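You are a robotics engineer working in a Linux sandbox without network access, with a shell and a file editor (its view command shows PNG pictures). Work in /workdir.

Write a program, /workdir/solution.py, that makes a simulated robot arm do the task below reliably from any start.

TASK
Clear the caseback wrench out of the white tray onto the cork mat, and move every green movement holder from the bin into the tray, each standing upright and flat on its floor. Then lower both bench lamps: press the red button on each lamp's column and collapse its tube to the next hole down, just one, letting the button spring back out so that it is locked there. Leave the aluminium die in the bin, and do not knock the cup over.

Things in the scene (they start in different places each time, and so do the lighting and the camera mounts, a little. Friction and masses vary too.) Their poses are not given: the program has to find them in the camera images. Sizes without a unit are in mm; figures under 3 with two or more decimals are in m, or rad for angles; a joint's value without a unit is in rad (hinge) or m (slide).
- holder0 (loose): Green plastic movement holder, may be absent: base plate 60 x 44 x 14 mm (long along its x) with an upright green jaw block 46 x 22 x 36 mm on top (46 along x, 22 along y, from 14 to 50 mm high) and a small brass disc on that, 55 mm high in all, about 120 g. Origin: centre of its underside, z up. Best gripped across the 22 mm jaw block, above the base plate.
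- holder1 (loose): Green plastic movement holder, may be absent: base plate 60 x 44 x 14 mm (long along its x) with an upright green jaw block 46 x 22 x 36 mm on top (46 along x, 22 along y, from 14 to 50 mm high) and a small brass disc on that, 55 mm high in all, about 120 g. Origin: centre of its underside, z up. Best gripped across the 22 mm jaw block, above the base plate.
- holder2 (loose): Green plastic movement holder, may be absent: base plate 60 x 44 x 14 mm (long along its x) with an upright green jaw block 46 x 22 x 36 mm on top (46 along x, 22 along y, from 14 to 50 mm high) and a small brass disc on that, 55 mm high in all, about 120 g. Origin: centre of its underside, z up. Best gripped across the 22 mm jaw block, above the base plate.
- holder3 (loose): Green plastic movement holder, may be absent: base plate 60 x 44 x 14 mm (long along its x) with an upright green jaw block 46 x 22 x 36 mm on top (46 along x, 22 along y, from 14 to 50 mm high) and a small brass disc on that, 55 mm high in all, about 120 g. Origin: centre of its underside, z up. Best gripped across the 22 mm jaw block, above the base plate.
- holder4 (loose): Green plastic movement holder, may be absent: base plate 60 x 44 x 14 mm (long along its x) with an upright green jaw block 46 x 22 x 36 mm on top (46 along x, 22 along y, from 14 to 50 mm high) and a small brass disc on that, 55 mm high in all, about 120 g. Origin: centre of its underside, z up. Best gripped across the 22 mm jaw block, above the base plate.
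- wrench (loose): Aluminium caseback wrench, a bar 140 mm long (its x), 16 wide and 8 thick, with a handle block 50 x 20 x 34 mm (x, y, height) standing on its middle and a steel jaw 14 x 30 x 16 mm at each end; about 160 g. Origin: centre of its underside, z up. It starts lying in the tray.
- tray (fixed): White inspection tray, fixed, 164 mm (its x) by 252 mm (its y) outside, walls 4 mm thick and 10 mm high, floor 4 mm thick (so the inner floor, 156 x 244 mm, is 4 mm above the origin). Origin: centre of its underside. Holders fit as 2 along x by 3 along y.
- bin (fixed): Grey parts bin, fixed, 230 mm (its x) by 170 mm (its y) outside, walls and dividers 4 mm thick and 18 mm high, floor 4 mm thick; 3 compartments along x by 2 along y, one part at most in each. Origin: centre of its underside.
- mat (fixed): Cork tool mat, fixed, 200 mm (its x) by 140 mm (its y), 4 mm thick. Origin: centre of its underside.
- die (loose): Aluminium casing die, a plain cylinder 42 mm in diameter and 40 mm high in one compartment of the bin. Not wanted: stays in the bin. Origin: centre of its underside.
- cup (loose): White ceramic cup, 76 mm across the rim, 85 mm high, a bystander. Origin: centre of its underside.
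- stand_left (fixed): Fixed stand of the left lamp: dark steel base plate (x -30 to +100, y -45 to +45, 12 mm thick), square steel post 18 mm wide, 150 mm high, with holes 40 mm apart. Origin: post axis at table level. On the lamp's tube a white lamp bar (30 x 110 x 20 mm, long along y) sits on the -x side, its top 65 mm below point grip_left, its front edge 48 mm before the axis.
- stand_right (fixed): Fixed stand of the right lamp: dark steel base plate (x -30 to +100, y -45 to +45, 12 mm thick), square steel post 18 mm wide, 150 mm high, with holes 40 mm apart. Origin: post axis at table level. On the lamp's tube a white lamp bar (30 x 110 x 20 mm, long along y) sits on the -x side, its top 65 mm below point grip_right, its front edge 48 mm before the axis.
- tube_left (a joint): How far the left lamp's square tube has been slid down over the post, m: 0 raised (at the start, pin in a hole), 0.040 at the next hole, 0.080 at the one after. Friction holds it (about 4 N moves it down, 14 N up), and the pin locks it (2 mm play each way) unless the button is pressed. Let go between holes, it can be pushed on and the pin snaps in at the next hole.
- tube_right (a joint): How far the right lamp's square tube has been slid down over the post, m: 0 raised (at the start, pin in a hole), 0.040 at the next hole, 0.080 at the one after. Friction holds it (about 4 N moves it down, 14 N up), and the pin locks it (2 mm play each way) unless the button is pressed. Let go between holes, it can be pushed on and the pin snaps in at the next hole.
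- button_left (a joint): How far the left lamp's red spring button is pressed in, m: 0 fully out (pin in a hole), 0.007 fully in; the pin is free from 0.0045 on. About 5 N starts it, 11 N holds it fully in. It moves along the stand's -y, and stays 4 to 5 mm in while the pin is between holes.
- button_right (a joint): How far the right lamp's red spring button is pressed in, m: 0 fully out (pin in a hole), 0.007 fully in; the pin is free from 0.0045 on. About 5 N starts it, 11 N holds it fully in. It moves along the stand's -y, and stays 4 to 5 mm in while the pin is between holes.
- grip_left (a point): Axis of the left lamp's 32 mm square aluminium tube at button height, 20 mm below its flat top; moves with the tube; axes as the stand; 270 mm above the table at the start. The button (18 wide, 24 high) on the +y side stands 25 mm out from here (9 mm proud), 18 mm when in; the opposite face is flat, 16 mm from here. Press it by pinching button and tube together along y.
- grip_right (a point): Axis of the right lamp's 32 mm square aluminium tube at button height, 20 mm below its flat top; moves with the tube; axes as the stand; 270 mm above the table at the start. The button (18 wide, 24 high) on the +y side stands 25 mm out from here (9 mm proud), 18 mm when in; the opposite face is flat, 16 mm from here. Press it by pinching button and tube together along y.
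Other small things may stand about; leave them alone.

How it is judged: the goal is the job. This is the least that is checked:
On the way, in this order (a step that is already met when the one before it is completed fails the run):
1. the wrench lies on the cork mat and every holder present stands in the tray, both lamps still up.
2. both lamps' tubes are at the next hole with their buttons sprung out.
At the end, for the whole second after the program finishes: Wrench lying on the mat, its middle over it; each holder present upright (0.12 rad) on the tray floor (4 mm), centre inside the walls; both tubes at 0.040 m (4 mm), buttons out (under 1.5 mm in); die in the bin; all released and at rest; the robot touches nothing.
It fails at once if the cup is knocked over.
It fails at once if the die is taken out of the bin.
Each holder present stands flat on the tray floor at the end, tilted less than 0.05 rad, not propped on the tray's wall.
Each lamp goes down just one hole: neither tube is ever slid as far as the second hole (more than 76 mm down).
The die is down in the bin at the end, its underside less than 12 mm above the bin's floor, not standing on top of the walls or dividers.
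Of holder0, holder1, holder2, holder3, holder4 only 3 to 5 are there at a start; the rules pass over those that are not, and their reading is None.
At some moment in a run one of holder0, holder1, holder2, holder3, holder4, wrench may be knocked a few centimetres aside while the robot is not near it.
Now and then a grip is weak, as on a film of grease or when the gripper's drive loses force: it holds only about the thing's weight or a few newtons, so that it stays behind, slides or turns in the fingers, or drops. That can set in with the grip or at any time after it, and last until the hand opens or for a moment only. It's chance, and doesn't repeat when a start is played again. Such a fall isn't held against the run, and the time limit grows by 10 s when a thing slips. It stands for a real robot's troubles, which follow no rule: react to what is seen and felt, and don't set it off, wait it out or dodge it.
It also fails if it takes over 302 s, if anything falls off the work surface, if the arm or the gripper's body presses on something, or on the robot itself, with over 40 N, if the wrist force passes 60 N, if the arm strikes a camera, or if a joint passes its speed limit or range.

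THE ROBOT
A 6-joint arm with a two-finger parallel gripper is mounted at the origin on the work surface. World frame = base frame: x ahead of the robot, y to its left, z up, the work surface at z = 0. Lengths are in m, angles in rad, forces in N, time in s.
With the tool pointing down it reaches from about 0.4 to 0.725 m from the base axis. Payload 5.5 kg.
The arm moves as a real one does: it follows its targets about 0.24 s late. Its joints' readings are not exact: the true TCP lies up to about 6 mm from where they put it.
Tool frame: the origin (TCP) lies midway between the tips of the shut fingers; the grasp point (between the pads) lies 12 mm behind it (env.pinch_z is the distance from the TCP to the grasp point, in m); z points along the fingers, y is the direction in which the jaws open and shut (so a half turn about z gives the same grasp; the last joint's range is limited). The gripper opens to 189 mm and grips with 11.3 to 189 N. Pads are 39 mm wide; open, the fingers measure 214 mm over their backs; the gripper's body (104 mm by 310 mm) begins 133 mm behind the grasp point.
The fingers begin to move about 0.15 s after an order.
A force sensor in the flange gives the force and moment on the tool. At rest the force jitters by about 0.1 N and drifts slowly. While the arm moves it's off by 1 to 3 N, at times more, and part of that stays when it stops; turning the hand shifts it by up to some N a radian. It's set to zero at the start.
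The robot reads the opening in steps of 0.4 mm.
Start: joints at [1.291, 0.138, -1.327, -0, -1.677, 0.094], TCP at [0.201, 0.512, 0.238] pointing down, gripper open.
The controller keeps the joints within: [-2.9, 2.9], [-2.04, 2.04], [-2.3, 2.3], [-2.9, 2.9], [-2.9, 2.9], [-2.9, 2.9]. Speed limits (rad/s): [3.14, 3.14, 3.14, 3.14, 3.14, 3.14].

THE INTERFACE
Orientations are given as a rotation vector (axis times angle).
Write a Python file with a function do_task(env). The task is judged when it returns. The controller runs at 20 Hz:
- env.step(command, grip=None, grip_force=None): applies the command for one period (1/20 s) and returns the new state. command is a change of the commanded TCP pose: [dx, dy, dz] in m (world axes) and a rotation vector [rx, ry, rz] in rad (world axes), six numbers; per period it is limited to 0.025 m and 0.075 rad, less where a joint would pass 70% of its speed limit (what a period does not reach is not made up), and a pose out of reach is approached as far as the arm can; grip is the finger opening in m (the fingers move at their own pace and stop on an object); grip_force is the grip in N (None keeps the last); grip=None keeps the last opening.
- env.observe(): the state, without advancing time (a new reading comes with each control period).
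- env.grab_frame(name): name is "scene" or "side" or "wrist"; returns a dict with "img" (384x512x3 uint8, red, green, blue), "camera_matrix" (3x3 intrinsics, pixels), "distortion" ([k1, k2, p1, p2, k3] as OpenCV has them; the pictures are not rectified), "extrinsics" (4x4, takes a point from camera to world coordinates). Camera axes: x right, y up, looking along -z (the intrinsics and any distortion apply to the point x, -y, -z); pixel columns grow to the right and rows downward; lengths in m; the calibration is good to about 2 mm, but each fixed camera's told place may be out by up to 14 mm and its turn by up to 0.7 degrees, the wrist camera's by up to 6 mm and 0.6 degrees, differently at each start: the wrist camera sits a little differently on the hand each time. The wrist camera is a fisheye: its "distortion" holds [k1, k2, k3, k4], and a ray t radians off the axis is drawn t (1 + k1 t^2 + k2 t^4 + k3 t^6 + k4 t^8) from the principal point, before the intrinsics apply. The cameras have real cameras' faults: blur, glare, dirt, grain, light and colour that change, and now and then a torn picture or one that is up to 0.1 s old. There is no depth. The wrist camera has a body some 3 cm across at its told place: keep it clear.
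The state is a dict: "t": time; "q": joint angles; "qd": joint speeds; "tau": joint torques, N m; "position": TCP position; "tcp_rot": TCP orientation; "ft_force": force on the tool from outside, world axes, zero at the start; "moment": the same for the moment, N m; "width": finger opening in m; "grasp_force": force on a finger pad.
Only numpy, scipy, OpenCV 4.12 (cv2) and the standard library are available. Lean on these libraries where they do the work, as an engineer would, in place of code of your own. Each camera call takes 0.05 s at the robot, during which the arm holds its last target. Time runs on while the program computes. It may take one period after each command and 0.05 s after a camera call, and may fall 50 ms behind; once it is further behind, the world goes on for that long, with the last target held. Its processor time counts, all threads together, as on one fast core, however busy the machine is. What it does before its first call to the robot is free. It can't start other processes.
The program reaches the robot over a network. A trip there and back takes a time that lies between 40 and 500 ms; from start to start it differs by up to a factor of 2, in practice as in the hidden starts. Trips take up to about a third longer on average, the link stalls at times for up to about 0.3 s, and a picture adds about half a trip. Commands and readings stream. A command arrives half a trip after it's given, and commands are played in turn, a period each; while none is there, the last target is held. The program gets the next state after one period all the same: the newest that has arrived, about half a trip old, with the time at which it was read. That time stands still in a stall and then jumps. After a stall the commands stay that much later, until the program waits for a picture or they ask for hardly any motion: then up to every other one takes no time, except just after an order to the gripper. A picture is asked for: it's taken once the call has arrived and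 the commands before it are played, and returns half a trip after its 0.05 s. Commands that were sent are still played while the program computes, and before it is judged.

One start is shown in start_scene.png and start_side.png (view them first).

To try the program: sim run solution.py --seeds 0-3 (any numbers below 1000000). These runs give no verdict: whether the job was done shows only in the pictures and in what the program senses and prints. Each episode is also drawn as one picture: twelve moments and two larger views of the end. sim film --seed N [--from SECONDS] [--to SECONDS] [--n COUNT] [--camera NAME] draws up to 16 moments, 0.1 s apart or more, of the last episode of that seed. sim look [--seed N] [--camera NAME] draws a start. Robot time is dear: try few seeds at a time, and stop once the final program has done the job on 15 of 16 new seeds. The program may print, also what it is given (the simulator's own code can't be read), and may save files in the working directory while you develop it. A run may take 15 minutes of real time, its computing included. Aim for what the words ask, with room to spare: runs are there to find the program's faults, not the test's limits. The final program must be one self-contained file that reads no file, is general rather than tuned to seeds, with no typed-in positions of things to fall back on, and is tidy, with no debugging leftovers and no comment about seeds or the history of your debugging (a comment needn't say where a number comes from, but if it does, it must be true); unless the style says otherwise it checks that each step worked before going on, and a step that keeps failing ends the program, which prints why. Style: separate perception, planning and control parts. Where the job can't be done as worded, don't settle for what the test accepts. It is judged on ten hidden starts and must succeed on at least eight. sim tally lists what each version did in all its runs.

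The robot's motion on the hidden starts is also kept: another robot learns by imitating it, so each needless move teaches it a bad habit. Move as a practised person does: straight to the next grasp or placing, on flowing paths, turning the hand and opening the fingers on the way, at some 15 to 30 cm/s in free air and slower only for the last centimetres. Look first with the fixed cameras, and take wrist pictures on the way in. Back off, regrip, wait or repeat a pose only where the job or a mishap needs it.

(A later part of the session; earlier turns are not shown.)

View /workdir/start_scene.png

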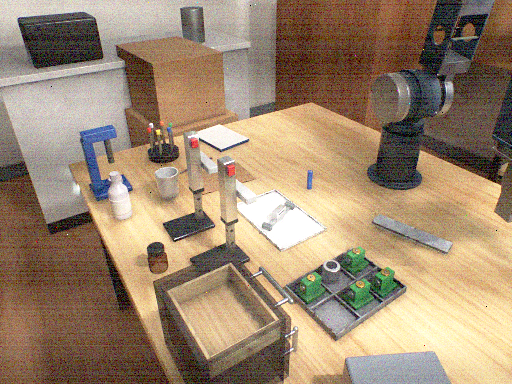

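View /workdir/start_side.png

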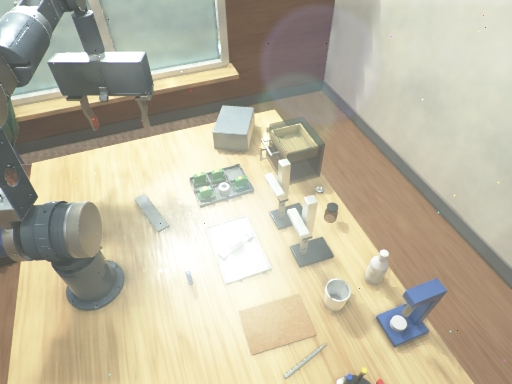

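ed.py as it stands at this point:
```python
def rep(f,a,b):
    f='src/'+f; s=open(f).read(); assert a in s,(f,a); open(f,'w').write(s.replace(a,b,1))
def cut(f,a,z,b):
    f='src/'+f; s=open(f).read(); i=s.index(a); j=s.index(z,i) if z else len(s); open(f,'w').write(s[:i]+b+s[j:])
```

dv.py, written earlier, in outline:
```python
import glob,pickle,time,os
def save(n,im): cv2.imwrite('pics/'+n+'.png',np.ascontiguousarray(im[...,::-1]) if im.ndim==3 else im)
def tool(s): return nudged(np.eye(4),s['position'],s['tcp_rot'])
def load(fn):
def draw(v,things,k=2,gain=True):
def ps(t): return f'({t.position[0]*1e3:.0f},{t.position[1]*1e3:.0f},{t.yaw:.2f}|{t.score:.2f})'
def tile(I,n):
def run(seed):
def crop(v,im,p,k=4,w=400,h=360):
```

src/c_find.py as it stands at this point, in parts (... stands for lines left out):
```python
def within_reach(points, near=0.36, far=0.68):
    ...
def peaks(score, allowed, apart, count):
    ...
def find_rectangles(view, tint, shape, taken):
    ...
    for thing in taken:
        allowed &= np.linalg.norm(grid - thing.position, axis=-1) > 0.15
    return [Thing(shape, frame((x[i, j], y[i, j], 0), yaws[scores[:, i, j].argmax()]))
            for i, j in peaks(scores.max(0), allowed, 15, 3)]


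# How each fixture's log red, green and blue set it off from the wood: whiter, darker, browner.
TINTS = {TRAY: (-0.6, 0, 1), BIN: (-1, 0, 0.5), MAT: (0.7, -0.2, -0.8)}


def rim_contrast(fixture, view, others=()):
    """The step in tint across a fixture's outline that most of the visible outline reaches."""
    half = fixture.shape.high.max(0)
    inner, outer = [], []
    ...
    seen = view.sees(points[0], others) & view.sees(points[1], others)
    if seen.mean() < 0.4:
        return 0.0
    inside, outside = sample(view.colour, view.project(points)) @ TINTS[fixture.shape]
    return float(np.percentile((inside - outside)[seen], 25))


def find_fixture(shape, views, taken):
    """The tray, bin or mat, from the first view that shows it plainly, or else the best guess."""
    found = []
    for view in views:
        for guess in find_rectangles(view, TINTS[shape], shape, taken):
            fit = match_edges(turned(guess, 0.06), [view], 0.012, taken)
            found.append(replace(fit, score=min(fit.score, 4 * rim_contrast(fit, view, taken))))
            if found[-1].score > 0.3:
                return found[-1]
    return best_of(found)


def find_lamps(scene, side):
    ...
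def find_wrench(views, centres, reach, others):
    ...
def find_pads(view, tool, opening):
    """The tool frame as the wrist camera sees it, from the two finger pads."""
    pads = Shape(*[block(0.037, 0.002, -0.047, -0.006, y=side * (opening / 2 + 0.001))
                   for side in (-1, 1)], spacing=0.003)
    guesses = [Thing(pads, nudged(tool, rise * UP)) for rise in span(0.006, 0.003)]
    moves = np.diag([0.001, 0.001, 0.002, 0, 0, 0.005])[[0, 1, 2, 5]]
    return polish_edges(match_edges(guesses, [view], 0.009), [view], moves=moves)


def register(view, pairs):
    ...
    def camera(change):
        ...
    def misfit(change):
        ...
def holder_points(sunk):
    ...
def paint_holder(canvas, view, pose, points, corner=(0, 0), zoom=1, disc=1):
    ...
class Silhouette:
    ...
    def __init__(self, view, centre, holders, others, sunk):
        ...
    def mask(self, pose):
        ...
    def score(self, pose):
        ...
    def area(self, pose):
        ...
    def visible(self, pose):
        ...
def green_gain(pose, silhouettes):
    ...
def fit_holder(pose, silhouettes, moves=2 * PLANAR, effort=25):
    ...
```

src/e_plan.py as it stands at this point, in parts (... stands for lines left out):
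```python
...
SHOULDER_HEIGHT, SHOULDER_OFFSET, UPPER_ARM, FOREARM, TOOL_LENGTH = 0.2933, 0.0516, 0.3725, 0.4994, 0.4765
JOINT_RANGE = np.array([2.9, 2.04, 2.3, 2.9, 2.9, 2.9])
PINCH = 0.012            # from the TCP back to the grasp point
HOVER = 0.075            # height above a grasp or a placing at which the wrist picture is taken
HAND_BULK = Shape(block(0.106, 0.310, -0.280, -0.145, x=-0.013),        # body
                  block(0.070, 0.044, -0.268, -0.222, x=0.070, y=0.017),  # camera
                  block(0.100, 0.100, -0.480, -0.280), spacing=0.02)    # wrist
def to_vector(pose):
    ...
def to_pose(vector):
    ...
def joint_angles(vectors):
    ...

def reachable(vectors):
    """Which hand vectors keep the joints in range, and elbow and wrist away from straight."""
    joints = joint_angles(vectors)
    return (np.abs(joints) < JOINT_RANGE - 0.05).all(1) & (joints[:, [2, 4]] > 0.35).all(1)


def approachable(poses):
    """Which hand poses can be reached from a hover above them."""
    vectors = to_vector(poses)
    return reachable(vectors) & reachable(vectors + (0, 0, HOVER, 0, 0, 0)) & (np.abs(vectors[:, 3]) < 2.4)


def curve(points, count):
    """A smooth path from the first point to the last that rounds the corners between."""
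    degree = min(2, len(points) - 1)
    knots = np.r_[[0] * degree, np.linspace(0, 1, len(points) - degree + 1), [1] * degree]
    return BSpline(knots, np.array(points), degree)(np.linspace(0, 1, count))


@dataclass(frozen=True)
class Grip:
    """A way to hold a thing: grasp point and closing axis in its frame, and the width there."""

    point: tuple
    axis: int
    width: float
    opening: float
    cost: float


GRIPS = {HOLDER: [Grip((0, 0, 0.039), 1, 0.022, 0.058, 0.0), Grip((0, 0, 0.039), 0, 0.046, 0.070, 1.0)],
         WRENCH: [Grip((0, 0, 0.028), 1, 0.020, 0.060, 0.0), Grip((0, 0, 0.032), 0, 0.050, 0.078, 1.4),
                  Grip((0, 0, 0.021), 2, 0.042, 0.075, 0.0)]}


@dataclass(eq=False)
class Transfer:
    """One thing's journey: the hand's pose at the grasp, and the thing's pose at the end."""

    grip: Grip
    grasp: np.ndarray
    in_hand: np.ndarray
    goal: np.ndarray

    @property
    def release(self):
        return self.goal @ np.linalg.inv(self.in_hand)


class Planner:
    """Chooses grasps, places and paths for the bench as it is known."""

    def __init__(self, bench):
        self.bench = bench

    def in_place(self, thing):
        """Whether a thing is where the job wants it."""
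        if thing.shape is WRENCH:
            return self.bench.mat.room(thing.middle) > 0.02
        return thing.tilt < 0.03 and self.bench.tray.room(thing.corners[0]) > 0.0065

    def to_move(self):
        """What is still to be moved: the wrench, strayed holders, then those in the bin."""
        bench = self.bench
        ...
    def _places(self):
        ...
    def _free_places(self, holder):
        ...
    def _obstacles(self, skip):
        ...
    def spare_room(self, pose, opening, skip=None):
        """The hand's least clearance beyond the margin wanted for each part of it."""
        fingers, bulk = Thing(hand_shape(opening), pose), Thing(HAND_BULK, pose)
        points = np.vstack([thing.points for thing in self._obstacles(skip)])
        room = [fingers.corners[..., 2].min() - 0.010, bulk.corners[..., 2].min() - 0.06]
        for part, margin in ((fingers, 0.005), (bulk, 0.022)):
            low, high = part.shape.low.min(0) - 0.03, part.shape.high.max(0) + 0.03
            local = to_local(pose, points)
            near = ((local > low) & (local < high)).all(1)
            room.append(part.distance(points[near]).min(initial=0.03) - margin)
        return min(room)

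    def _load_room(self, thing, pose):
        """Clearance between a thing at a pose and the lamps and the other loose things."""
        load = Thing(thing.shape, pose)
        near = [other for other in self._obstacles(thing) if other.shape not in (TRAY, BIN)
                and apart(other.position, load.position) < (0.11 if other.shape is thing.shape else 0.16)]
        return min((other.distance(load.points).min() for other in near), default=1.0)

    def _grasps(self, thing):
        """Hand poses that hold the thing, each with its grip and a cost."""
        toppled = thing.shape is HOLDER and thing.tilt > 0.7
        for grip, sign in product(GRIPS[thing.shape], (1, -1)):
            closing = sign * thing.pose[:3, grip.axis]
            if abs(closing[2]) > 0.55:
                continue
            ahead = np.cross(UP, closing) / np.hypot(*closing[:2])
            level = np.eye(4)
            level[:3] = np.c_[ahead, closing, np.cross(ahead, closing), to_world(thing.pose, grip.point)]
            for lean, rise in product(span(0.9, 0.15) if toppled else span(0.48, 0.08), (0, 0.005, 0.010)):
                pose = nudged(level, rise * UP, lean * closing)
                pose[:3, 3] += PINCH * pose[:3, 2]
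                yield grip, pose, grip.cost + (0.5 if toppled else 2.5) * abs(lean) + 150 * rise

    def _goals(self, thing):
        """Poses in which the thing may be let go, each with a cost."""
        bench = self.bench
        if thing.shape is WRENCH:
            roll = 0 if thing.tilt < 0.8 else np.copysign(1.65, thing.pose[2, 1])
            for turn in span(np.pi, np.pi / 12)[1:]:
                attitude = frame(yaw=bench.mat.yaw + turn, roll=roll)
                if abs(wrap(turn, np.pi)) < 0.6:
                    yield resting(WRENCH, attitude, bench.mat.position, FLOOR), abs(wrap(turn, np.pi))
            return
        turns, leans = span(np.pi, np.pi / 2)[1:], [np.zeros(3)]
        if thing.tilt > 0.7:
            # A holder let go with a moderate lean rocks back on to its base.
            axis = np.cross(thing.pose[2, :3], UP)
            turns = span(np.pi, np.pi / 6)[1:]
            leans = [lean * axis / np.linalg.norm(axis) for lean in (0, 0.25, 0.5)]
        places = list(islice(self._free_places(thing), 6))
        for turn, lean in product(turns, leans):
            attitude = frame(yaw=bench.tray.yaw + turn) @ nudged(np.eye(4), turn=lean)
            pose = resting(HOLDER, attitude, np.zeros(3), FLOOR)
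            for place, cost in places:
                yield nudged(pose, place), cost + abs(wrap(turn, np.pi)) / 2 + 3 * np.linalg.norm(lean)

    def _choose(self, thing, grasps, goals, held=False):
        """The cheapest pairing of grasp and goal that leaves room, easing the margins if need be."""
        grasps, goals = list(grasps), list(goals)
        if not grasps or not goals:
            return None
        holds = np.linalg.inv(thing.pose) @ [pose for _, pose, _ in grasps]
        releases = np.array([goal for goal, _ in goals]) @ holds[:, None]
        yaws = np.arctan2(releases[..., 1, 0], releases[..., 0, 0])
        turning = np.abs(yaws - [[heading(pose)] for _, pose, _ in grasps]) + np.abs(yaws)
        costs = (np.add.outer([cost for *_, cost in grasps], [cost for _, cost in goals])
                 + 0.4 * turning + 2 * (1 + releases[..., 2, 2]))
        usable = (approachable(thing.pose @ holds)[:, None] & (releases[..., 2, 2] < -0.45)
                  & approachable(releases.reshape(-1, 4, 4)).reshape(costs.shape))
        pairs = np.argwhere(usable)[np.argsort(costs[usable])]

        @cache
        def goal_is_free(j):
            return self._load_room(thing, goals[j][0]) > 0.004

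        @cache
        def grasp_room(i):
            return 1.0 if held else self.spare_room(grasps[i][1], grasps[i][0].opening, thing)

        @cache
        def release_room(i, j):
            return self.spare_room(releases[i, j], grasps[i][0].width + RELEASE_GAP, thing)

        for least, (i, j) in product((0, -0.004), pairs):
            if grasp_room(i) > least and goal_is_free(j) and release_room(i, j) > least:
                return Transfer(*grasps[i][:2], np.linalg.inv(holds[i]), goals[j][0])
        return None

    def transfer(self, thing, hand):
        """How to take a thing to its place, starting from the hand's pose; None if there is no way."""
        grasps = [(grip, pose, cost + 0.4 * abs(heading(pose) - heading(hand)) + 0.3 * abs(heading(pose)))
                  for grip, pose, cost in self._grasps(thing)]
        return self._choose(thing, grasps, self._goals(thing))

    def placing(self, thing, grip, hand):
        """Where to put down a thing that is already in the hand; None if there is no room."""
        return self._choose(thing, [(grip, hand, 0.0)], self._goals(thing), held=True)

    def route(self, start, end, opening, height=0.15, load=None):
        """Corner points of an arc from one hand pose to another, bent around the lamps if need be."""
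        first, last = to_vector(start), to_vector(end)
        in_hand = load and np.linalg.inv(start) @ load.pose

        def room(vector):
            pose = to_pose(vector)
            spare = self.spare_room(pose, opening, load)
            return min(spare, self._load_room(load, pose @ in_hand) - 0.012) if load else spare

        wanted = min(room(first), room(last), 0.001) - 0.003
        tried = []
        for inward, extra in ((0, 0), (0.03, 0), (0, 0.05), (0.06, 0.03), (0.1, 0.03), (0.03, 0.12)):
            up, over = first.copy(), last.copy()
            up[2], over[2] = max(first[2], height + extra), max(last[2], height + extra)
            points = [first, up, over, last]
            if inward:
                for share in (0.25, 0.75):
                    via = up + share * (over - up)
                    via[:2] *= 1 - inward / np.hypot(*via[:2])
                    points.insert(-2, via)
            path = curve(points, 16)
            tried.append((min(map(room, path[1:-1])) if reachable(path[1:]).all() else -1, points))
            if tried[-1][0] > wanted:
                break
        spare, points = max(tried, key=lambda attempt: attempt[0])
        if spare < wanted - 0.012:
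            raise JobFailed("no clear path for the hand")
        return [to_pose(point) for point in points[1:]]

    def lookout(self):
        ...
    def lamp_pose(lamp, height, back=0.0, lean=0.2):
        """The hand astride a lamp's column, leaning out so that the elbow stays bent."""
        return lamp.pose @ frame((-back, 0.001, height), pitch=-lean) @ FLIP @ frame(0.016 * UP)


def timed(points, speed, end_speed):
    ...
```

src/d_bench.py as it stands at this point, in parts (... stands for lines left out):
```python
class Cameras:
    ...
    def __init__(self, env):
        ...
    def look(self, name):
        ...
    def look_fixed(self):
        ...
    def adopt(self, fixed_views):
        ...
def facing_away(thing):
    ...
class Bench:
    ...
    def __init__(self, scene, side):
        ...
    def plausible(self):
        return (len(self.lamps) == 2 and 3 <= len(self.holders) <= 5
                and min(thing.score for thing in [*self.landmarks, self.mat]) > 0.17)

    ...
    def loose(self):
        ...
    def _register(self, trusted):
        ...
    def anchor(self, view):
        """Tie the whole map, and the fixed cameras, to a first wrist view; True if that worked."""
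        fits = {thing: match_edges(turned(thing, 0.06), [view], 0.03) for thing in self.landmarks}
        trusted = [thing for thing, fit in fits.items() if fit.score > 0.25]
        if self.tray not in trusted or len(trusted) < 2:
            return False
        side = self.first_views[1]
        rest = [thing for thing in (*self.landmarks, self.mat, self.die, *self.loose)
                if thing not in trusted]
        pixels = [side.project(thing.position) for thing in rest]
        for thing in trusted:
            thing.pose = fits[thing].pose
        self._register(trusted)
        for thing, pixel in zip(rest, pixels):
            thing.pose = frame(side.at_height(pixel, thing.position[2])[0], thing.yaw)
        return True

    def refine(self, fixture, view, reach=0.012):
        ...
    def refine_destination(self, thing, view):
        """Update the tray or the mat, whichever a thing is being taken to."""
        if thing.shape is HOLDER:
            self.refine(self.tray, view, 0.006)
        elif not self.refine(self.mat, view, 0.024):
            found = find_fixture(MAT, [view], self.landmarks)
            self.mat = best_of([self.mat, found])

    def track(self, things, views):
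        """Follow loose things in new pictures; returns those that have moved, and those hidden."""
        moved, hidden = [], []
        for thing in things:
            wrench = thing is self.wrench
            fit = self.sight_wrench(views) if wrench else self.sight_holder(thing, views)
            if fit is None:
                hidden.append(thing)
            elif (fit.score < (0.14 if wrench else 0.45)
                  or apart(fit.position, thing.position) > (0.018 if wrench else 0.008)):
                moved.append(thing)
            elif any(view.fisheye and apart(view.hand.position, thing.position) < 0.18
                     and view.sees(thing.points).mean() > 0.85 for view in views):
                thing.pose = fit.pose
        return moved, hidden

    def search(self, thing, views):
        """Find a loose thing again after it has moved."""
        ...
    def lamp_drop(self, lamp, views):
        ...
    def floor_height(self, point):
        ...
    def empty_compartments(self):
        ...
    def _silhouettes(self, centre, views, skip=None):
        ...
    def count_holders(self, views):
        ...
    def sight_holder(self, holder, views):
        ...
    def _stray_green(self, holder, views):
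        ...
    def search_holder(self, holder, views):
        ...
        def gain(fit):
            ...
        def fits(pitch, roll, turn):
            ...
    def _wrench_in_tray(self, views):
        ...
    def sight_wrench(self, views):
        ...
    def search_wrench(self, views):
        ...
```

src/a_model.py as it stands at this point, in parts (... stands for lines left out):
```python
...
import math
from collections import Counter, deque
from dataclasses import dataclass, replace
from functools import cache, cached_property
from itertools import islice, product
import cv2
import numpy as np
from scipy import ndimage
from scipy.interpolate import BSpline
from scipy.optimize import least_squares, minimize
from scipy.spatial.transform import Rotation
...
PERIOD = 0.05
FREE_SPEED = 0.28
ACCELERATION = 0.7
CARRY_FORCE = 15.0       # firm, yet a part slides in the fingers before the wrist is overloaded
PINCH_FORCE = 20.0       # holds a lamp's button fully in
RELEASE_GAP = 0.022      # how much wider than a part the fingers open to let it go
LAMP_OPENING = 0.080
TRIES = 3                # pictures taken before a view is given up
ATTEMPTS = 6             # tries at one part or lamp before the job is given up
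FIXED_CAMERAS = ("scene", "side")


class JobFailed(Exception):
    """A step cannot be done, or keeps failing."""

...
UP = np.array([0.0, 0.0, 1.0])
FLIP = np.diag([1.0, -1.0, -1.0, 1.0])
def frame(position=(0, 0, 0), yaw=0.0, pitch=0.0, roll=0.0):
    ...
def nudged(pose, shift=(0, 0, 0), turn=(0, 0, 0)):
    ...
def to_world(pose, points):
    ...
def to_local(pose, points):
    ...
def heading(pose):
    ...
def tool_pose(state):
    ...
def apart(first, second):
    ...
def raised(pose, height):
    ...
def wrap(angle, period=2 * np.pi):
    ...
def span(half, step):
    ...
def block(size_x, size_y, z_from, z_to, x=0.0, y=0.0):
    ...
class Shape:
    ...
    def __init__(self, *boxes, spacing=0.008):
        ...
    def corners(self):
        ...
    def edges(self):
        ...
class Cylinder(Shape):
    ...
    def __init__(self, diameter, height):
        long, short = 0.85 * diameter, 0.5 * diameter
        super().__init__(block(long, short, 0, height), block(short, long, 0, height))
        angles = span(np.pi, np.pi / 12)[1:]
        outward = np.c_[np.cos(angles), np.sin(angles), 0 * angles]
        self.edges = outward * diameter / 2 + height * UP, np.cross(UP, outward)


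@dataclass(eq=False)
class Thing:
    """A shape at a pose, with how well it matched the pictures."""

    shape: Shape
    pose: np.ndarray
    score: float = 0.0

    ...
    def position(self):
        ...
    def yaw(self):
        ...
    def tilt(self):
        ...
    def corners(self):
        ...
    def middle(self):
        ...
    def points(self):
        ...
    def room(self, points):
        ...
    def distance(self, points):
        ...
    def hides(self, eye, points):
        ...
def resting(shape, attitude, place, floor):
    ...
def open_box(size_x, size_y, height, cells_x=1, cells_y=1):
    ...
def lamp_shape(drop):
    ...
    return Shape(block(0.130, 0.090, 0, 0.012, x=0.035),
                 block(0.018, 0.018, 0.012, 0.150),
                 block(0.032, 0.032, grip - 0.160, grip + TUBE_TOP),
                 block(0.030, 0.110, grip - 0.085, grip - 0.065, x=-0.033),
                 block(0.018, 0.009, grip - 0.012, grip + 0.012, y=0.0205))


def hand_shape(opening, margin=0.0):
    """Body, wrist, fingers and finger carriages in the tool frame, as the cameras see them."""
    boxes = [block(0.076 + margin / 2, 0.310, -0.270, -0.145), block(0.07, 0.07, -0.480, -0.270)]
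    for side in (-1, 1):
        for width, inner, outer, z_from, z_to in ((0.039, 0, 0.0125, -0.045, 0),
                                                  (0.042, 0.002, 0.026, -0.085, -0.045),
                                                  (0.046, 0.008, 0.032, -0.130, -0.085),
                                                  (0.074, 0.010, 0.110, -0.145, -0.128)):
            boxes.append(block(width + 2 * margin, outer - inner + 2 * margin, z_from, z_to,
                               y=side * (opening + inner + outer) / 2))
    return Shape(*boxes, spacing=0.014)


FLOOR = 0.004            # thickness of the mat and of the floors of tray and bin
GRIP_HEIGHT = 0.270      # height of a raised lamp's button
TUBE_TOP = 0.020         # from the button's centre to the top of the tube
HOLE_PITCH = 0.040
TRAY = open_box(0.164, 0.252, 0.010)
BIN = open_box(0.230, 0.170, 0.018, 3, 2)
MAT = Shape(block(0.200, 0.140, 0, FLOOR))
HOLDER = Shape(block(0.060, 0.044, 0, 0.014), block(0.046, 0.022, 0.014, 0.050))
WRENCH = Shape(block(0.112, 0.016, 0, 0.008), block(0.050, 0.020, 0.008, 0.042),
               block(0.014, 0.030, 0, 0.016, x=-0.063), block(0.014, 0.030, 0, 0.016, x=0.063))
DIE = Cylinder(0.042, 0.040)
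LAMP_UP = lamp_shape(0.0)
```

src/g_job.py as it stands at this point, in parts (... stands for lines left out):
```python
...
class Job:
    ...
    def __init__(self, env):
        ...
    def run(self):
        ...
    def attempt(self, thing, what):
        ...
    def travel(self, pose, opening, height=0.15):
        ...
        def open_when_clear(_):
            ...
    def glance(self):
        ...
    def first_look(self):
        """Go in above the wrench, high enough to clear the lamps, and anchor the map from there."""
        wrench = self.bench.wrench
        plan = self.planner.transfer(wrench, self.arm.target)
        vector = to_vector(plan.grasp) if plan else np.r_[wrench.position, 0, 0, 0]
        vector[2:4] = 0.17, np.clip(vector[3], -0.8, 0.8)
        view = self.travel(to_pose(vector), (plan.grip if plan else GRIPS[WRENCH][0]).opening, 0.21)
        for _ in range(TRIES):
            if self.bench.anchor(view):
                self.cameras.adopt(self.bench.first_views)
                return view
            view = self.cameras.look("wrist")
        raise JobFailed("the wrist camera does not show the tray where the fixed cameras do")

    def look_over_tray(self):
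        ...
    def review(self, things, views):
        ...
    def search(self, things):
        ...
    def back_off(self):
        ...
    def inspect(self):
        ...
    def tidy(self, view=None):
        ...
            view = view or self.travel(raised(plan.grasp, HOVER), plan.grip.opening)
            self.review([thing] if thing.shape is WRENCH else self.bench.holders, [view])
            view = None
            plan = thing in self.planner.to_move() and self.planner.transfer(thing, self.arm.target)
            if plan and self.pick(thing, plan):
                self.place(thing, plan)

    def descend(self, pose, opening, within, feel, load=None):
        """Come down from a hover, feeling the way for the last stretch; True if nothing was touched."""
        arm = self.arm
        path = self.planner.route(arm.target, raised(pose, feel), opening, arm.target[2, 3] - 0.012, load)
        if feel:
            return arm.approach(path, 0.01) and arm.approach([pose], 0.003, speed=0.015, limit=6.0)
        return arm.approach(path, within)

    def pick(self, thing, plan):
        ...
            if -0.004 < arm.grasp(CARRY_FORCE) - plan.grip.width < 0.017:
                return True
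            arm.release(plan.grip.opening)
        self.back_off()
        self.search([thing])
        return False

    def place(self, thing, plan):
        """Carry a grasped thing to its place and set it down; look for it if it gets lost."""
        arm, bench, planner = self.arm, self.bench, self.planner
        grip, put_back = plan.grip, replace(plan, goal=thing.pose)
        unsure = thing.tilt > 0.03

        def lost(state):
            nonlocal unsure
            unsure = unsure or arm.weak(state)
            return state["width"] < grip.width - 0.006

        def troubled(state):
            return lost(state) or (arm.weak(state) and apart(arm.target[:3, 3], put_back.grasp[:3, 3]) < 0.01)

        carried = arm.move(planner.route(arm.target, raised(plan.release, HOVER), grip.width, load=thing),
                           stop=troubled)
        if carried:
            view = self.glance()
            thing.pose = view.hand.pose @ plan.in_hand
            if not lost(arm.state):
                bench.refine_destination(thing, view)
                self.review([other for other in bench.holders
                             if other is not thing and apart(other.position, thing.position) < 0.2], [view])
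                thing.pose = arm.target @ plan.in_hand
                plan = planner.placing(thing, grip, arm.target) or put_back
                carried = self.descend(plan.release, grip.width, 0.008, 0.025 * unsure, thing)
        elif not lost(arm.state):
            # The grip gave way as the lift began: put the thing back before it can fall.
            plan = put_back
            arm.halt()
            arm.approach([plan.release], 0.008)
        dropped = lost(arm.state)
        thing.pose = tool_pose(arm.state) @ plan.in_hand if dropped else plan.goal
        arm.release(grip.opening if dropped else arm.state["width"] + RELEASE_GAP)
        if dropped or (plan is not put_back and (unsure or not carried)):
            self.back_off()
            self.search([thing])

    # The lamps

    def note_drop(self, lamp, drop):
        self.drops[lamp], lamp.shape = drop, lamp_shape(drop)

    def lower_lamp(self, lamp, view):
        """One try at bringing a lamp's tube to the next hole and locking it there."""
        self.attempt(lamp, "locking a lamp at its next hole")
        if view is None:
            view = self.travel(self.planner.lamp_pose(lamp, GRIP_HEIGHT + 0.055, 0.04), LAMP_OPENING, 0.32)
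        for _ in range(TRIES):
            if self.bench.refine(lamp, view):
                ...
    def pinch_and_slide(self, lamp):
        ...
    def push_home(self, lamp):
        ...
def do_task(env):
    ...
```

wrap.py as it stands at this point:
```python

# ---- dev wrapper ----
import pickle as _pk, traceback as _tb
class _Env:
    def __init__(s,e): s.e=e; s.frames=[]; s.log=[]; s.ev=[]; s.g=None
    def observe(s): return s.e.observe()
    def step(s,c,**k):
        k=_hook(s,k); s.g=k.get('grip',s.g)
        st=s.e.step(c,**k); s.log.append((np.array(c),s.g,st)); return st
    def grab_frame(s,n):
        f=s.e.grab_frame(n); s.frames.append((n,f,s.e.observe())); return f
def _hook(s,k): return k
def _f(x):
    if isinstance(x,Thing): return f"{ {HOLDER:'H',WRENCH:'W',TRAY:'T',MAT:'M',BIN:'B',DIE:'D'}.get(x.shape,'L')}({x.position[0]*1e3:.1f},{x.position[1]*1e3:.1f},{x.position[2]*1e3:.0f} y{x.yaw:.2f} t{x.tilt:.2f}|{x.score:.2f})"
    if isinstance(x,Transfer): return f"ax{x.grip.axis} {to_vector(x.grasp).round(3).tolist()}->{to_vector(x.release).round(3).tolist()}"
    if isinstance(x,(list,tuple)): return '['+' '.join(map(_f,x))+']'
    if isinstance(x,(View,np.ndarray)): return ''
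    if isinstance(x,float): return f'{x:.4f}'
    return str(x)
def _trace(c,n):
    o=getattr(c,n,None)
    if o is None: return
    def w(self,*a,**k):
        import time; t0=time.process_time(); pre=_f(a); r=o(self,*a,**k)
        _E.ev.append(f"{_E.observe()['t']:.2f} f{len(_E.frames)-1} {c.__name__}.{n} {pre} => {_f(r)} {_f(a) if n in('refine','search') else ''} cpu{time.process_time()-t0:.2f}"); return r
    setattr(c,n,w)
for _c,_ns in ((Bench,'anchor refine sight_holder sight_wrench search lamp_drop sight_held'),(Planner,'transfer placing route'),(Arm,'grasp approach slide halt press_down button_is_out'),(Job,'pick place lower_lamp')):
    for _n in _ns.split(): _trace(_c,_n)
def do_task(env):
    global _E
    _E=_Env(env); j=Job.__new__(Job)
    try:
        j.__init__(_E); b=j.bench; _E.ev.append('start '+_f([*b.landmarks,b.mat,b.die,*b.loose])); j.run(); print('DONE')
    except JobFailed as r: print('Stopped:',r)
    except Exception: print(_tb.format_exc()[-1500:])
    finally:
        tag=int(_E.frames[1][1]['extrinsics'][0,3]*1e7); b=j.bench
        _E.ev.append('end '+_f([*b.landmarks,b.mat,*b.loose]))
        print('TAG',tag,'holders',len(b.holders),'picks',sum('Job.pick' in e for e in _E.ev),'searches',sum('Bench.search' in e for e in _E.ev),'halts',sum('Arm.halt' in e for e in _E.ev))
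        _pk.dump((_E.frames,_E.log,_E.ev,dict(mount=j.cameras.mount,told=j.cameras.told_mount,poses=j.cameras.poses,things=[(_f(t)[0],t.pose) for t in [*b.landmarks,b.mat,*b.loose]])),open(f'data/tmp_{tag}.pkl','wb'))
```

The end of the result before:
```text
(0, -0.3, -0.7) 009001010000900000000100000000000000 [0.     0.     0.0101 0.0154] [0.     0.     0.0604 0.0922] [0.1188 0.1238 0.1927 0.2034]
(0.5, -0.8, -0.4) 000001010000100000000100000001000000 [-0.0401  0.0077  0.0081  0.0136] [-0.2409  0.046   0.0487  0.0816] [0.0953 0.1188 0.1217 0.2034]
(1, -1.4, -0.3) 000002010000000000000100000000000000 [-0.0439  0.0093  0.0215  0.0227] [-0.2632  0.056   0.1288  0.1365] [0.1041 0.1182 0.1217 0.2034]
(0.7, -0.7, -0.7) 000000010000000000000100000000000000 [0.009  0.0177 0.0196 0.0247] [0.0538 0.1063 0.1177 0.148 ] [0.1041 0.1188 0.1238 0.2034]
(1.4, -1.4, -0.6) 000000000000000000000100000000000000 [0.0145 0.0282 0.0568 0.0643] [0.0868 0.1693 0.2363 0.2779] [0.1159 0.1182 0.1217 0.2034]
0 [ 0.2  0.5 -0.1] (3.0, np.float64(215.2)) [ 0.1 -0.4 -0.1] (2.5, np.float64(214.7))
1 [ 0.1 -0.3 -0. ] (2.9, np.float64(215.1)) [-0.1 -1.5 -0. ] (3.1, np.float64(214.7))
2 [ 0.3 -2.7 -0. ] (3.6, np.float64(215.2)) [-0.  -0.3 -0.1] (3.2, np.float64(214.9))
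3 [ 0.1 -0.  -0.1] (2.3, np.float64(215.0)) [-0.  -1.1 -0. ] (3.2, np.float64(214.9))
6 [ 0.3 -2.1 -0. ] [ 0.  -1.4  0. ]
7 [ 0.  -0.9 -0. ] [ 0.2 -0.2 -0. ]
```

```bash
cd /workdir; python3 - <<'E'
from ed import *
rep('c_find.py',"MAT: (0.7, -0.2, -0.8)","MAT: (1.4, -1.4, -0.6)")
rep('c_find.py',"            found.append(replace(fit, score=min(fit.score, 4 * rim_contrast(fit, view, taken))))\n            if found[-1].score > 0.3:\n                return found[-1]\n",
"            fit.score = fixture_score(fit, view, taken)\n            if fit.score > 0.3:\n                return fit\n            found.append(fit)\n")
rep('c_find.py',"def find_fixture",'''def fixture_score(fit, view, others):
    """A fit's edge score, marked down unless its colour is right too."""
    return min(fit.score, 0.25 * fit.score + 4 * rim_contrast(fit, view, others))


def find_fixture''')
rep('c_find.py',"-0.047, -0.006, y=","-0.047, -0.006, x=0.001, y=")
rep('e_plan.py',"(-back, 0.001, height)","(-back, 0.0005, height)")
cut('d_bench.py',"        elif not self.refine(self.mat","    def track(",'''        else:
            self.refine(self.mat, view, 0.024)
            self.mat.score = min(self.mat.score, fixture_score(self.mat, view, [thing]))
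            self._confirm_mat(view)

    def _confirm_mat(self, view):
        """If the mat is in doubt, look for it afresh in a wrist view."""
        if self.mat.score < 0.25:
            self.mat = best_of([self.mat, find_fixture(MAT, [view], self.landmarks)])

    def bare_spots(self):
        """The three plainest patches of bench top on the robot's side of the tray."""
        side = self.first_views[1]
        spots = to_world(self.tray.pose, list(product((-0.14, -0.09), span(0.24, 0.06), [0])))
        spots = [spot for spot in spots
                 if all(thing.distance(spot) > 0.055 for thing in (self.tray, self.bin, self.mat))]
        patch = np.array(list(product(span(0.048, 0.008), span(0.048, 0.008), [0])))
        colours = sample(side.colour, side.project(np.array(spots)[:, None] + patch))
        mottle = np.ptp(colours @ TINTS[TRAY], axis=1)
        return [spots[i] for i in np.argsort(mottle)[:3]]

''')
rep('d_bench.py',"thing.yaw)\n        return True","thing.yaw)\n        self._confirm_mat(view)\n        return True")
rep('d_bench.py',"for thing in [*self.landmarks, self.mat]) > 0.17","for thing in self.landmarks) > 0.17")

cut('e_plan.py',"@dataclass(frozen=True)","@dataclass(eq=False)\nclass Transfer",'''@dataclass(frozen=True)
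class Grip:
    """A way to hold one box of a thing: grasp point and closing axis in the thing's frame."""

    box: int
    point: tuple
    axis: int
    width: float
    opening: float
    cost: float = 0.0

    def fits(self, shape, hold):
        """Whether, with the hand at hold in the thing's frame, the pads bear well on that box alone."""
        pad = to_world(hold, PAD_GRID)
        bearing = ((pad > shape.low[self.box]) & (pad < shape.high[self.box])).all(1).mean()
        x, y, z = to_local(hold, shape.edges[0]).T
        clash = (np.abs(x) < 0.022) & (np.abs(y) > self.width / 2 + 0.001) & (z < 0.002)
        return bearing > 0.09 and not clash.any()


PAD_GRID = np.array(list(product(span(0.018, 0.003), [0], np.arange(-0.040, 0, 0.003))))
WRENCH_GRIPS = [Grip(1, (0, 0, 0.028), 1, 0.020, 0.060),
                Grip(1, (0, 0, 0.032), 0, 0.050, 0.078, 1.4),
                Grip(1, (0, 0, 0.021), 2, 0.042, 0.075)]
HOLDER_GRIPS = [Grip(1, (0, 0, 0.039), 1, 0.022, 0.058),
                Grip(1, (0, 0, 0.039), 0, 0.046, 0.070, 1.0)]
TOPPLED_GRIPS = [Grip(1, (0, 0, 0.039), 1, 0.022, 0.066),
                 Grip(1, (0, 0, 0.039), 0, 0.046, 0.082),
                 Grip(1, (0, 0, 0.0275), 2, 0.055, 0.085, 1.0),
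                 *[Grip(0, (0, side * 0.010, 0.016), 0, 0.060, 0.086, 0.3) for side in (-1, 1)],
                 *[Grip(0, (side * 0.018, 0, 0.016), 1, 0.044, 0.070, 0.3) for side in (-1, 1)],
                 *[Grip(0, (0, side * 0.0255, 0.007), 2, 0.014, 0.044, 1.0) for side in (-1, 1)]]


def toppled(thing):
    return thing.shape is HOLDER and thing.tilt > 0.7


''')
cut('e_plan.py',"    def _grasps","    def _goals",'''    def _over_known_ground(self, poses):
        """Which hand poses keep the body high wherever unmapped things, such as the cup, may stand."""
        bench = self.bench
        x, y, z = (poses[:, :3, :3] @ HAND_BULK.corners.reshape(-1, 3).T + poses[:, :3, 3:]).transpose(1, 0, 2)
        lamps = np.mean([lamp.position[0] for lamp in bench.lamps])
        across = [thing.position[1] for thing in (bench.mat, bench.tray, bench.bin)]
        mapped = (x < lamps - 0.05) & (y > min(across) - 0.1) & (y < max(across) + 0.15)
        return (z > np.select([mapped, x < lamps + 0.045], [0.075, 0.13], 0.22)).all(1)

    def _usable(self, poses):
        """Which hand poses are high enough, and can be reached from a hover above them."""
        usable = self._over_known_ground(poses) & (poses[:, 2, 2] < -0.45)
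        if usable.any():
            vectors = to_vector(poses[usable])
            usable[usable] = (reachable(vectors) & reachable(vectors + (0, 0, HOVER, 0, 0, 0))
                              & (np.abs(vectors[:, 3]) < 2.4))
        return usable

    @staticmethod
    def _grasps(thing):
        """Ways to take a thing: grip, hand pose in the world and in the thing's frame, and a cost."""
        if toppled(thing):
            grips, leans, lean_cost = TOPPLED_GRIPS, span(0.9, 0.15), 0.5
        else:
            grips = WRENCH_GRIPS if thing.shape is WRENCH else HOLDER_GRIPS
            leans, lean_cost = span(0.48, 0.08), 2.5
        into_thing = np.linalg.inv(thing.pose)
        for grip, sign in product(grips, (1, -1)):
            closing = sign * thing.pose[:3, grip.axis]
            if abs(closing[2]) > 0.55:
                continue
            ahead, roll = np.cross(UP, closing) / np.hypot(*closing[:2]), np.arcsin(closing[2])
            square = np.eye(4)
            square[:3] = np.c_[ahead, closing, np.cross(ahead, closing), to_world(thing.pose, grip.point)]
            if abs(heading(square)) > 2.4:
                continue
            for lean, rise in product(leans, (0, 0.004, 0.008, 0.012)):
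                pose = nudged(square, rise * UP, lean * closing)
                pose[:3, 3] += PINCH * pose[:3, 2]
                hold = into_thing @ pose
                if grip.fits(thing.shape, hold):
                    cost = grip.cost + lean_cost * abs(lean) + 150 * rise
                    yield grip, pose, hold, cost
                    if 0.1 < abs(roll) < 0.4 and rise:
                        # A level hand will do as well: the pads square the thing up as it lifts.
                        yield grip, nudged(pose, turn=roll * ahead), hold, cost + 1

''')
cut('e_plan.py',"        turns, leans = span(np.pi, np.pi / 2)","        @cache\n        def goal_is_free",'''        places = [(place + FLOOR * UP, cost) for place, cost in islice(self._free_places(thing), 6)]
        if toppled(thing):
            yield from self._righting_goals(thing, places)
            return
        for turn in span(np.pi, np.pi / 2)[1:]:
            attitude = frame(yaw=bench.tray.yaw + turn)
            for place, cost in places:
                yield nudged(attitude, place), cost + abs(wrap(turn, np.pi)) / 2

    def _righting_goals(self, holder, places):
        """Upright in the tray or on the bare bench, or failing that lying where the hand can swing."""
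        spots = self.bench.bare_spots()
        up = holder.pose[2, :3]
        axis = np.cross(np.sign(up) * np.eye(3)[np.abs(up[:2]).argmax()], UP)
        # A holder let go with a moderate lean, or a little above the floor, settles on its base.
        for turn, lean, gap in product(span(np.pi, np.pi / 6)[1:], (0, 0.25, 0.5), (0, 0.007)):
            attitude = frame(yaw=self.bench.tray.yaw + turn) @ nudged(np.eye(4), turn=lean * axis)
            pose = resting(HOLDER, attitude, np.zeros(3), gap)
            for place, cost in [*places, *[(spot, 2.0) for spot in spots]]:
                yield nudged(pose, place), cost + abs(wrap(turn, np.pi)) / 2 + 3 * lean + 150 * gap
        lying = nudged(np.eye(4), turn=1.85 * axis)
        for spot, side in product(spots, (-1, 1)):
            yaw = np.arctan2(spot[1], spot[0]) + side * np.pi / 2 - np.arctan2(lying[1, 2], lying[0, 2])
            yield resting(HOLDER, frame(yaw=yaw) @ lying, spot, 0.001), 7.0

    def _choose(self, thing, grasps, held=False):
        """The cheapest pairing of grasp and goal that leaves room, easing the margins if need be."""
        goals = list(self._goals(thing))
        if not grasps or not goals:
            return None
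        grips, poses, holds, grasp_costs = zip(*grasps)
        goals, goal_costs = zip(*goals)
        releases = np.array(goals) @ np.array(holds)[:, None]
        yaws = np.arctan2(releases[..., 1, 0], releases[..., 0, 0])
        turning = np.abs(yaws - [[heading(pose)] for pose in poses]) + np.abs(yaws)
        costs = np.add.outer(grasp_costs, goal_costs) + 0.4 * turning + 2 * (1 + releases[..., 2, 2])
        usable = (held | self._usable(np.array(poses)))[:, None] & (np.abs(yaws) < 2.4)
        usable[usable] = self._usable(releases[usable])
        pairs = np.argwhere(usable)[np.argsort(costs[usable])].tolist()

''')
cut('e_plan.py',"        @cache\n        def goal_is_free","    def route(",'''        @cache
        def goal_is_free(j):
            return self._load_room(thing, goals[j]) > 0.004

        @cache
        def grasp_room(i):
            return 1.0 if held else self.spare_room(poses[i], grips[i].opening, thing)

        @cache
        def release_room(i, j):
            return self.spare_room(releases[i, j], grips[i].width + RELEASE_GAP, thing)

        for least, (i, j) in product((0, -0.004), pairs):
            if grasp_room(i) > least and goal_is_free(j) and release_room(i, j) > least:
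                return Transfer(grips[i], poses[i], np.linalg.inv(holds[i]), goals[j])
        return None

    def transfer(self, thing, hand):
        """How to take a thing to its place, starting from the hand's pose; None if there is no way."""
        def turning(pose):
            return 0.4 * abs(heading(pose) - heading(hand)) + 0.3 * abs(heading(pose))

        return self._choose(thing, [(grip, pose, hold, cost + turning(pose))
                                    for grip, pose, hold, cost in self._grasps(thing)])

    def placing(self, thing, plan):
        """The plan for a thing already in the hand, with its goal chosen afresh; None if no room."""
        return self._choose(thing, [(plan.grip, plan.release, np.linalg.inv(plan.in_hand), 0.0)], held=True)

''')
cut('e_plan.py',"def approachable","def curve","")
rep('e_plan.py',"room = [fingers.corners[..., 2].min() - 0.010, bulk.corners[..., 2].min() - 0.06]","room = [fingers.corners[..., 2].min() - self.bench.floor_height(pose[:3, 3]) - 0.008]")
rep('a_model.py',"def hand_shape","@cache\ndef hand_shape")
rep('g_job.py',"GRIPS[WRENCH][0]","WRENCH_GRIPS[0]")
cut('g_job.py',"    def place(","    # The lamps",'''    def place(self, thing, plan):
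        """Carry a grasped thing to its place and set it down; look for it if it may have strayed."""
        arm = self.arm
        grip, put_back = plan.grip, replace(plan, goal=thing.pose)
        unsure = thing.tilt > 0.03

        def lost(state):
            nonlocal unsure
            unsure = unsure or arm.weak(state)
            return state["width"] < grip.width - 0.006

        def troubled(state):
            return lost(state) or (arm.weak(state) and apart(arm.target[:3, 3], put_back.grasp[:3, 3]) < 0.01)

        route = self.planner.route(arm.target, raised(plan.release, HOVER), grip.width, load=thing)
        smooth = arm.move(route, stop=troubled)
        if smooth:
            if not toppled(thing):
                plan = self.check_place(thing, plan) or put_back
            smooth = not lost(arm.state) and self.descend(plan.release, grip.width, 0.008, 0.025 * unsure,
                                                          thing, plan.in_hand)
        elif not lost(arm.state):
            # The grip gave way as the lift began: put the thing back before it can fall.
            plan = put_back
            arm.halt()
            arm.approach([plan.release], 0.008)
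        dropped = lost(arm.state)
        thing.pose = tool_pose(arm.state) @ plan.in_hand if dropped else plan.goal
        arm.release(grip.opening if dropped else arm.state["width"] + RELEASE_GAP)
        if dropped or thing.tilt > 0.03 or (plan is not put_back and (unsure or not smooth)):
            self.back_off()
            self.search([thing])

    def check_place(self, thing, plan):
        """Look at the destination from above it; the plan as it should now be, or None if no room."""
        bench = self.bench
        view = self.glance()
        thing.pose = view.hand.pose @ plan.in_hand
        if not self.arm.weak(self.arm.state):
            bench.refine_destination(thing, view)
            self.review([other for other in bench.holders
                         if other is not thing and apart(other.position, thing.position) < 0.2], [view])
        return self.planner.placing(thing, plan)

''')
cut('g_job.py',"    def descend(","        path = self","""    def descend(self, pose, opening, within, feel, load=None, in_hand=None):
        \"\"\"Come down from a hover, feeling the way for the last stretch; True if nothing was touched.\"\"\"
        arm = self.arm
        if load:
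            load.pose = arm.target @ in_hand
""")
rep('a_model.py',"ATTEMPTS = 6 ","ATTEMPTS = 9 ")
E
cat > t9.py <<'E'
from dv import *
exec(open('wrap.py').read().split('def _trace')[0])
rng=np.random.default_rng(0); res=Counter()
for fn in sorted(glob.glob('data/st*.pkl'))[:20]:
  V=load(fn); b=Bench(*V[:2]); p=Planner(b); hand=to_pose([.5,0,.14,0,0,0]); H0=[h.pose for h in b.holders]
  tr=p.transfer(b.wrench,hand); b.wrench.pose=tr.goal
  for rep in range(2):
    for h,q in zip(b.holders,H0): h.pose=q
    for k in range(rng.integers(len(H0))): th=p.to_move()[0]; t0=time.time(); th.pose=p.transfer(th,hand).goal; tn=time.time()-t0
    th=p.to_move()[0]
    while 1:
        c=np.array([rng.uniform(.43,.57),rng.uniform(-.1,.33),0]); att=frame(yaw=rng.normal(0,.4)+np.pi*rng.integers(2),roll=1.87) if rng.random()<.85 else frame(yaw=rng.uniform(0,6.3),pitch=1.76)
        th.pose=resting(HOLDER,att,c,0)
        while min(x.distance(th.points).min() for x in (b.tray,b.bin))<-.0003: th.pose=raised(th.pose,.001)
        if p._load_room(th,th.pose)>.001: break
    o=f'{b.mat.score:.2f} '+_f(th); h=hand; n=0
    try:
      while not p.in_place(th) and n<5:
        t0=time.time(); tr=p.transfer(th,h); dt=time.time()-t0; n+=1
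        if not tr: raise JobFailed('none')
        p.route(h,raised(tr.grasp,HOVER),.06); p.route(raised(tr.grasp,HOVER),tr.grasp,tr.grip.opening,.09); p.route(tr.grasp,raised(tr.release,HOVER),tr.grip.width,load=th)
        th.pose=tr.goal; o+=f' | w{tr.grip.width} {to_vector(tr.grasp)[4]:.2f}>{to_vector(tr.release)[4]:.2f} t{th.tilt:.2f} ({dt:.1f}s)'; h=raised(tr.release,.1)
        if th.tilt<.7: th.pose=resting(HOLDER,frame(yaw=th.yaw),th.middle,b.floor_height(th.middle))
    except JobFailed as e: o+=' FAIL '+str(e); n=-1
    res[n]+=1; print(o)
print(res,tn)
E
python3 t9.py
```

```text
0.35 H(552.5,142.5,25 y2.86 t1.87|0.00) FAIL none
0.35 H(525.0,-102.9,36 y-2.93 t1.76|0.00) | w0.044 -0.15>-0.06 t1.85 (0.2s) | w0.044 0.90>-0.45 t0.50 (1.2s)
0.36 H(496.6,67.0,42 y3.04 t1.76|0.00) | w0.044 0.00>0.09 t1.85 (0.6s) | w0.022 0.75>-0.85 t0.25 (1.5s)
0.36 H(524.4,160.7,33 y3.06 t1.87|0.00) | w0.06 0.60>-0.77 t0.50 (0.2s)
0.44 H(526.1,107.4,25 y2.88 t1.87|0.00) | w0.014 0.00>0.00 t1.85 (1.1s) | w0.06 0.90>-0.45 t0.50 (2.0s)
0.44 H(571.6,38.1,35 y-2.54 t1.87|0.00) | w0.06 -0.75>0.62 t0.50 (3.9s) | w0.022 -0.08>-0.08 t0.00 (0.1s)
0.39 H(474.6,48.9,40 y-1.71 t1.76|0.00) | w0.055 0.00>0.00 t1.85 (1.1s) | w0.022 0.75>-0.85 t0.25 (0.7s)
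0.39 H(432.9,241.1,40 y2.66 t1.87|0.00) | w0.06 0.60>-0.77 t0.50 (0.2s)
0.18 H(444.7,168.6,43 y-0.10 t1.87|0.00) | w0.046 0.45>-0.92 t0.50 (1.3s)
0.18 H(561.5,76.1,29 y0.02 t1.87|0.00) | w0.014 0.00>0.00 t1.85 (0.2s) | w0.06 0.90>-0.45 t0.50 (0.4s)
0.42 H(496.0,291.9,43 y-2.91 t1.87|0.00) | w0.014 0.00>0.00 t1.85 (0.5s) | w0.06 -0.60>0.75 t0.50 (0.7s)
0.42 H(569.7,288.9,29 y-3.12 t1.87|0.00) | w0.014 0.00>0.00 t1.85 (0.1s) | w0.06 0.90>-0.45 t0.50 (0.5s)
0.40 H(512.2,255.2,42 y-0.44 t1.87|0.00) | w0.06 -0.60>0.77 t0.50 (1.0s)
0.40 H(554.8,-68.8,35 y2.84 t1.87|0.00) FAIL none
0.46 H(413.0,276.3,50 y2.89 t1.76|0.00) | w0.022 0.60>-0.91 t0.25 (3.1s)
0.46 H(442.0,335.8,48 y2.04 t1.76|0.00) | w0.022 0.45>-0.81 t0.50 (0.4s)
0.36 H(464.6,225.3,50 y-1.46 t1.76|0.00) | w0.044 -0.30>0.96 t0.50 (4.8s)
0.36 H(486.4,85.4,38 y-2.89 t1.76|0.00) | w0.044 0.00>0.09 t1.85 (0.2s) | w0.044 0.90>-0.45 t0.50 (0.3s)
0.37 H(518.1,112.5,32 y-2.73 t1.76|0.00) | w0.044 -0.15>-0.06 t1.85 (0.3s) | w0.022 0.75>-0.85 t0.25 (2.2s)
0.37 H(445.3,29.9,35 y-2.83 t1.87|0.00) | w0.06 0.90>-0.47 t0.50 (0.6s)
0.31 H(463.3,-15.5,36 y-1.72 t1.76|0.00) | w0.055 0.00>0.00 t1.85 (0.8s) | w0.044 0.90>-0.45 t0.50 (0.6s)
0.31 H(443.1,5.4,29 y2.91 t1.87|0.00) | w0.014 0.00>0.00 t1.85 (0.2s) | w0.06 0.90>-0.45 t0.50 (0.3s)
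0.45 H(518.1,7.5,29 y-2.61 t1.87|0.00) | w0.06 -0.45>0.92 t0.50 (0.4s)
0.45 H(579.8,70.0,32 y-0.95 t1.87|0.00) | w0.06 -0.45>0.92 t0.50 (0.2s)
0.33 H(431.4,69.5,40 y-2.87 t1.76|0.00) | w0.022 0.15>0.24 t1.85 (0.5s) | w0.044 0.90>-0.45 t0.50 (0.5s)
0.33 H(434.6,162.6,29 y2.80 t1.87|0.00) | w0.06 0.60>-0.77 t0.50 (0.2s)
0.37 H(448.6,290.9,42 y-0.04 t1.87|0.00) | w0.014 0.00>0.00 t1.85 (0.3s) | w0.06 0.60>-0.75 t0.50 (0.2s)
0.37 H(494.4,301.2,43 y2.93 t1.87|0.00) | w0.06 0.60>-0.77 t0.50 (0.2s)
0.35 H(540.1,263.1,43 y2.55 t1.87|0.00) | w0.014 0.00>0.00 t1.85 (0.5s) | w0.06 0.75>-0.60 t0.50 (0.5s)
0.35 H(523.5,331.8,50 y1.57 t1.76|0.00) | w0.022 0.45>-0.81 t0.50 (0.4s)
0.38 H(471.5,77.7,40 y0.40 t1.76|0.00) | w0.022 -0.15>-0.24 t1.85 (0.8s) | w0.022 -0.75>0.85 t0.25 (0.5s)
0.38 H(443.8,112.6,25 y2.36 t1.87|0.00) | w0.06 0.00>-0.02 t1.85 (0.2s) | w0.06 0.90>-0.45 t0.50 (0.3s)
0.37 H(517.0,18.9,29 y-2.91 t1.87|0.00) | w0.06 -0.90>0.47 t0.50 (0.8s)
0.37 H(493.2,150.3,32 y-2.69 t1.76|0.00) | w0.044 0.00>0.09 t1.85 (0.3s) | w0.044 0.90>-0.45 t0.50 (0.6s)
0.47 H(544.1,215.2,49 y-2.34 t1.76|0.00) | w0.022 0.30>-0.96 t0.50 (0.7s)
0.47 H(487.0,100.6,32 y2.74 t1.87|0.00) | w0.014 -0.00>0.00 t1.85 (0.3s) | w0.06 0.90>-0.45 t0.50 (0.7s)
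0.31 H(496.4,173.9,48 y-2.73 t1.76|0.00) | w0.044 0.00>0.09 t1.85 (0.2s) | w0.044 0.90>-0.45 t0.50 (0.2s)
0.31 H(530.6,74.2,35 y1.02 t1.87|0.00) | w0.06 0.00>-0.02 t1.85 (0.1s) | w0.06 0.90>-0.45 t0.50 (0.5s)
0.41 H(481.2,71.5,42 y-2.59 t1.76|0.00) | w0.044 0.00>0.09 t1.85 (0.2s) | w0.044 0.90>-0.45 t0.50 (0.4s)
0.41 H(541.7,224.6,43 y-3.08 t1.87|0.00) | w0.06 0.60>-0.77 t0.50 (0.5s)
Counter({2: 22, 1: 16, -1: 2}) 0.05952906608581543
```

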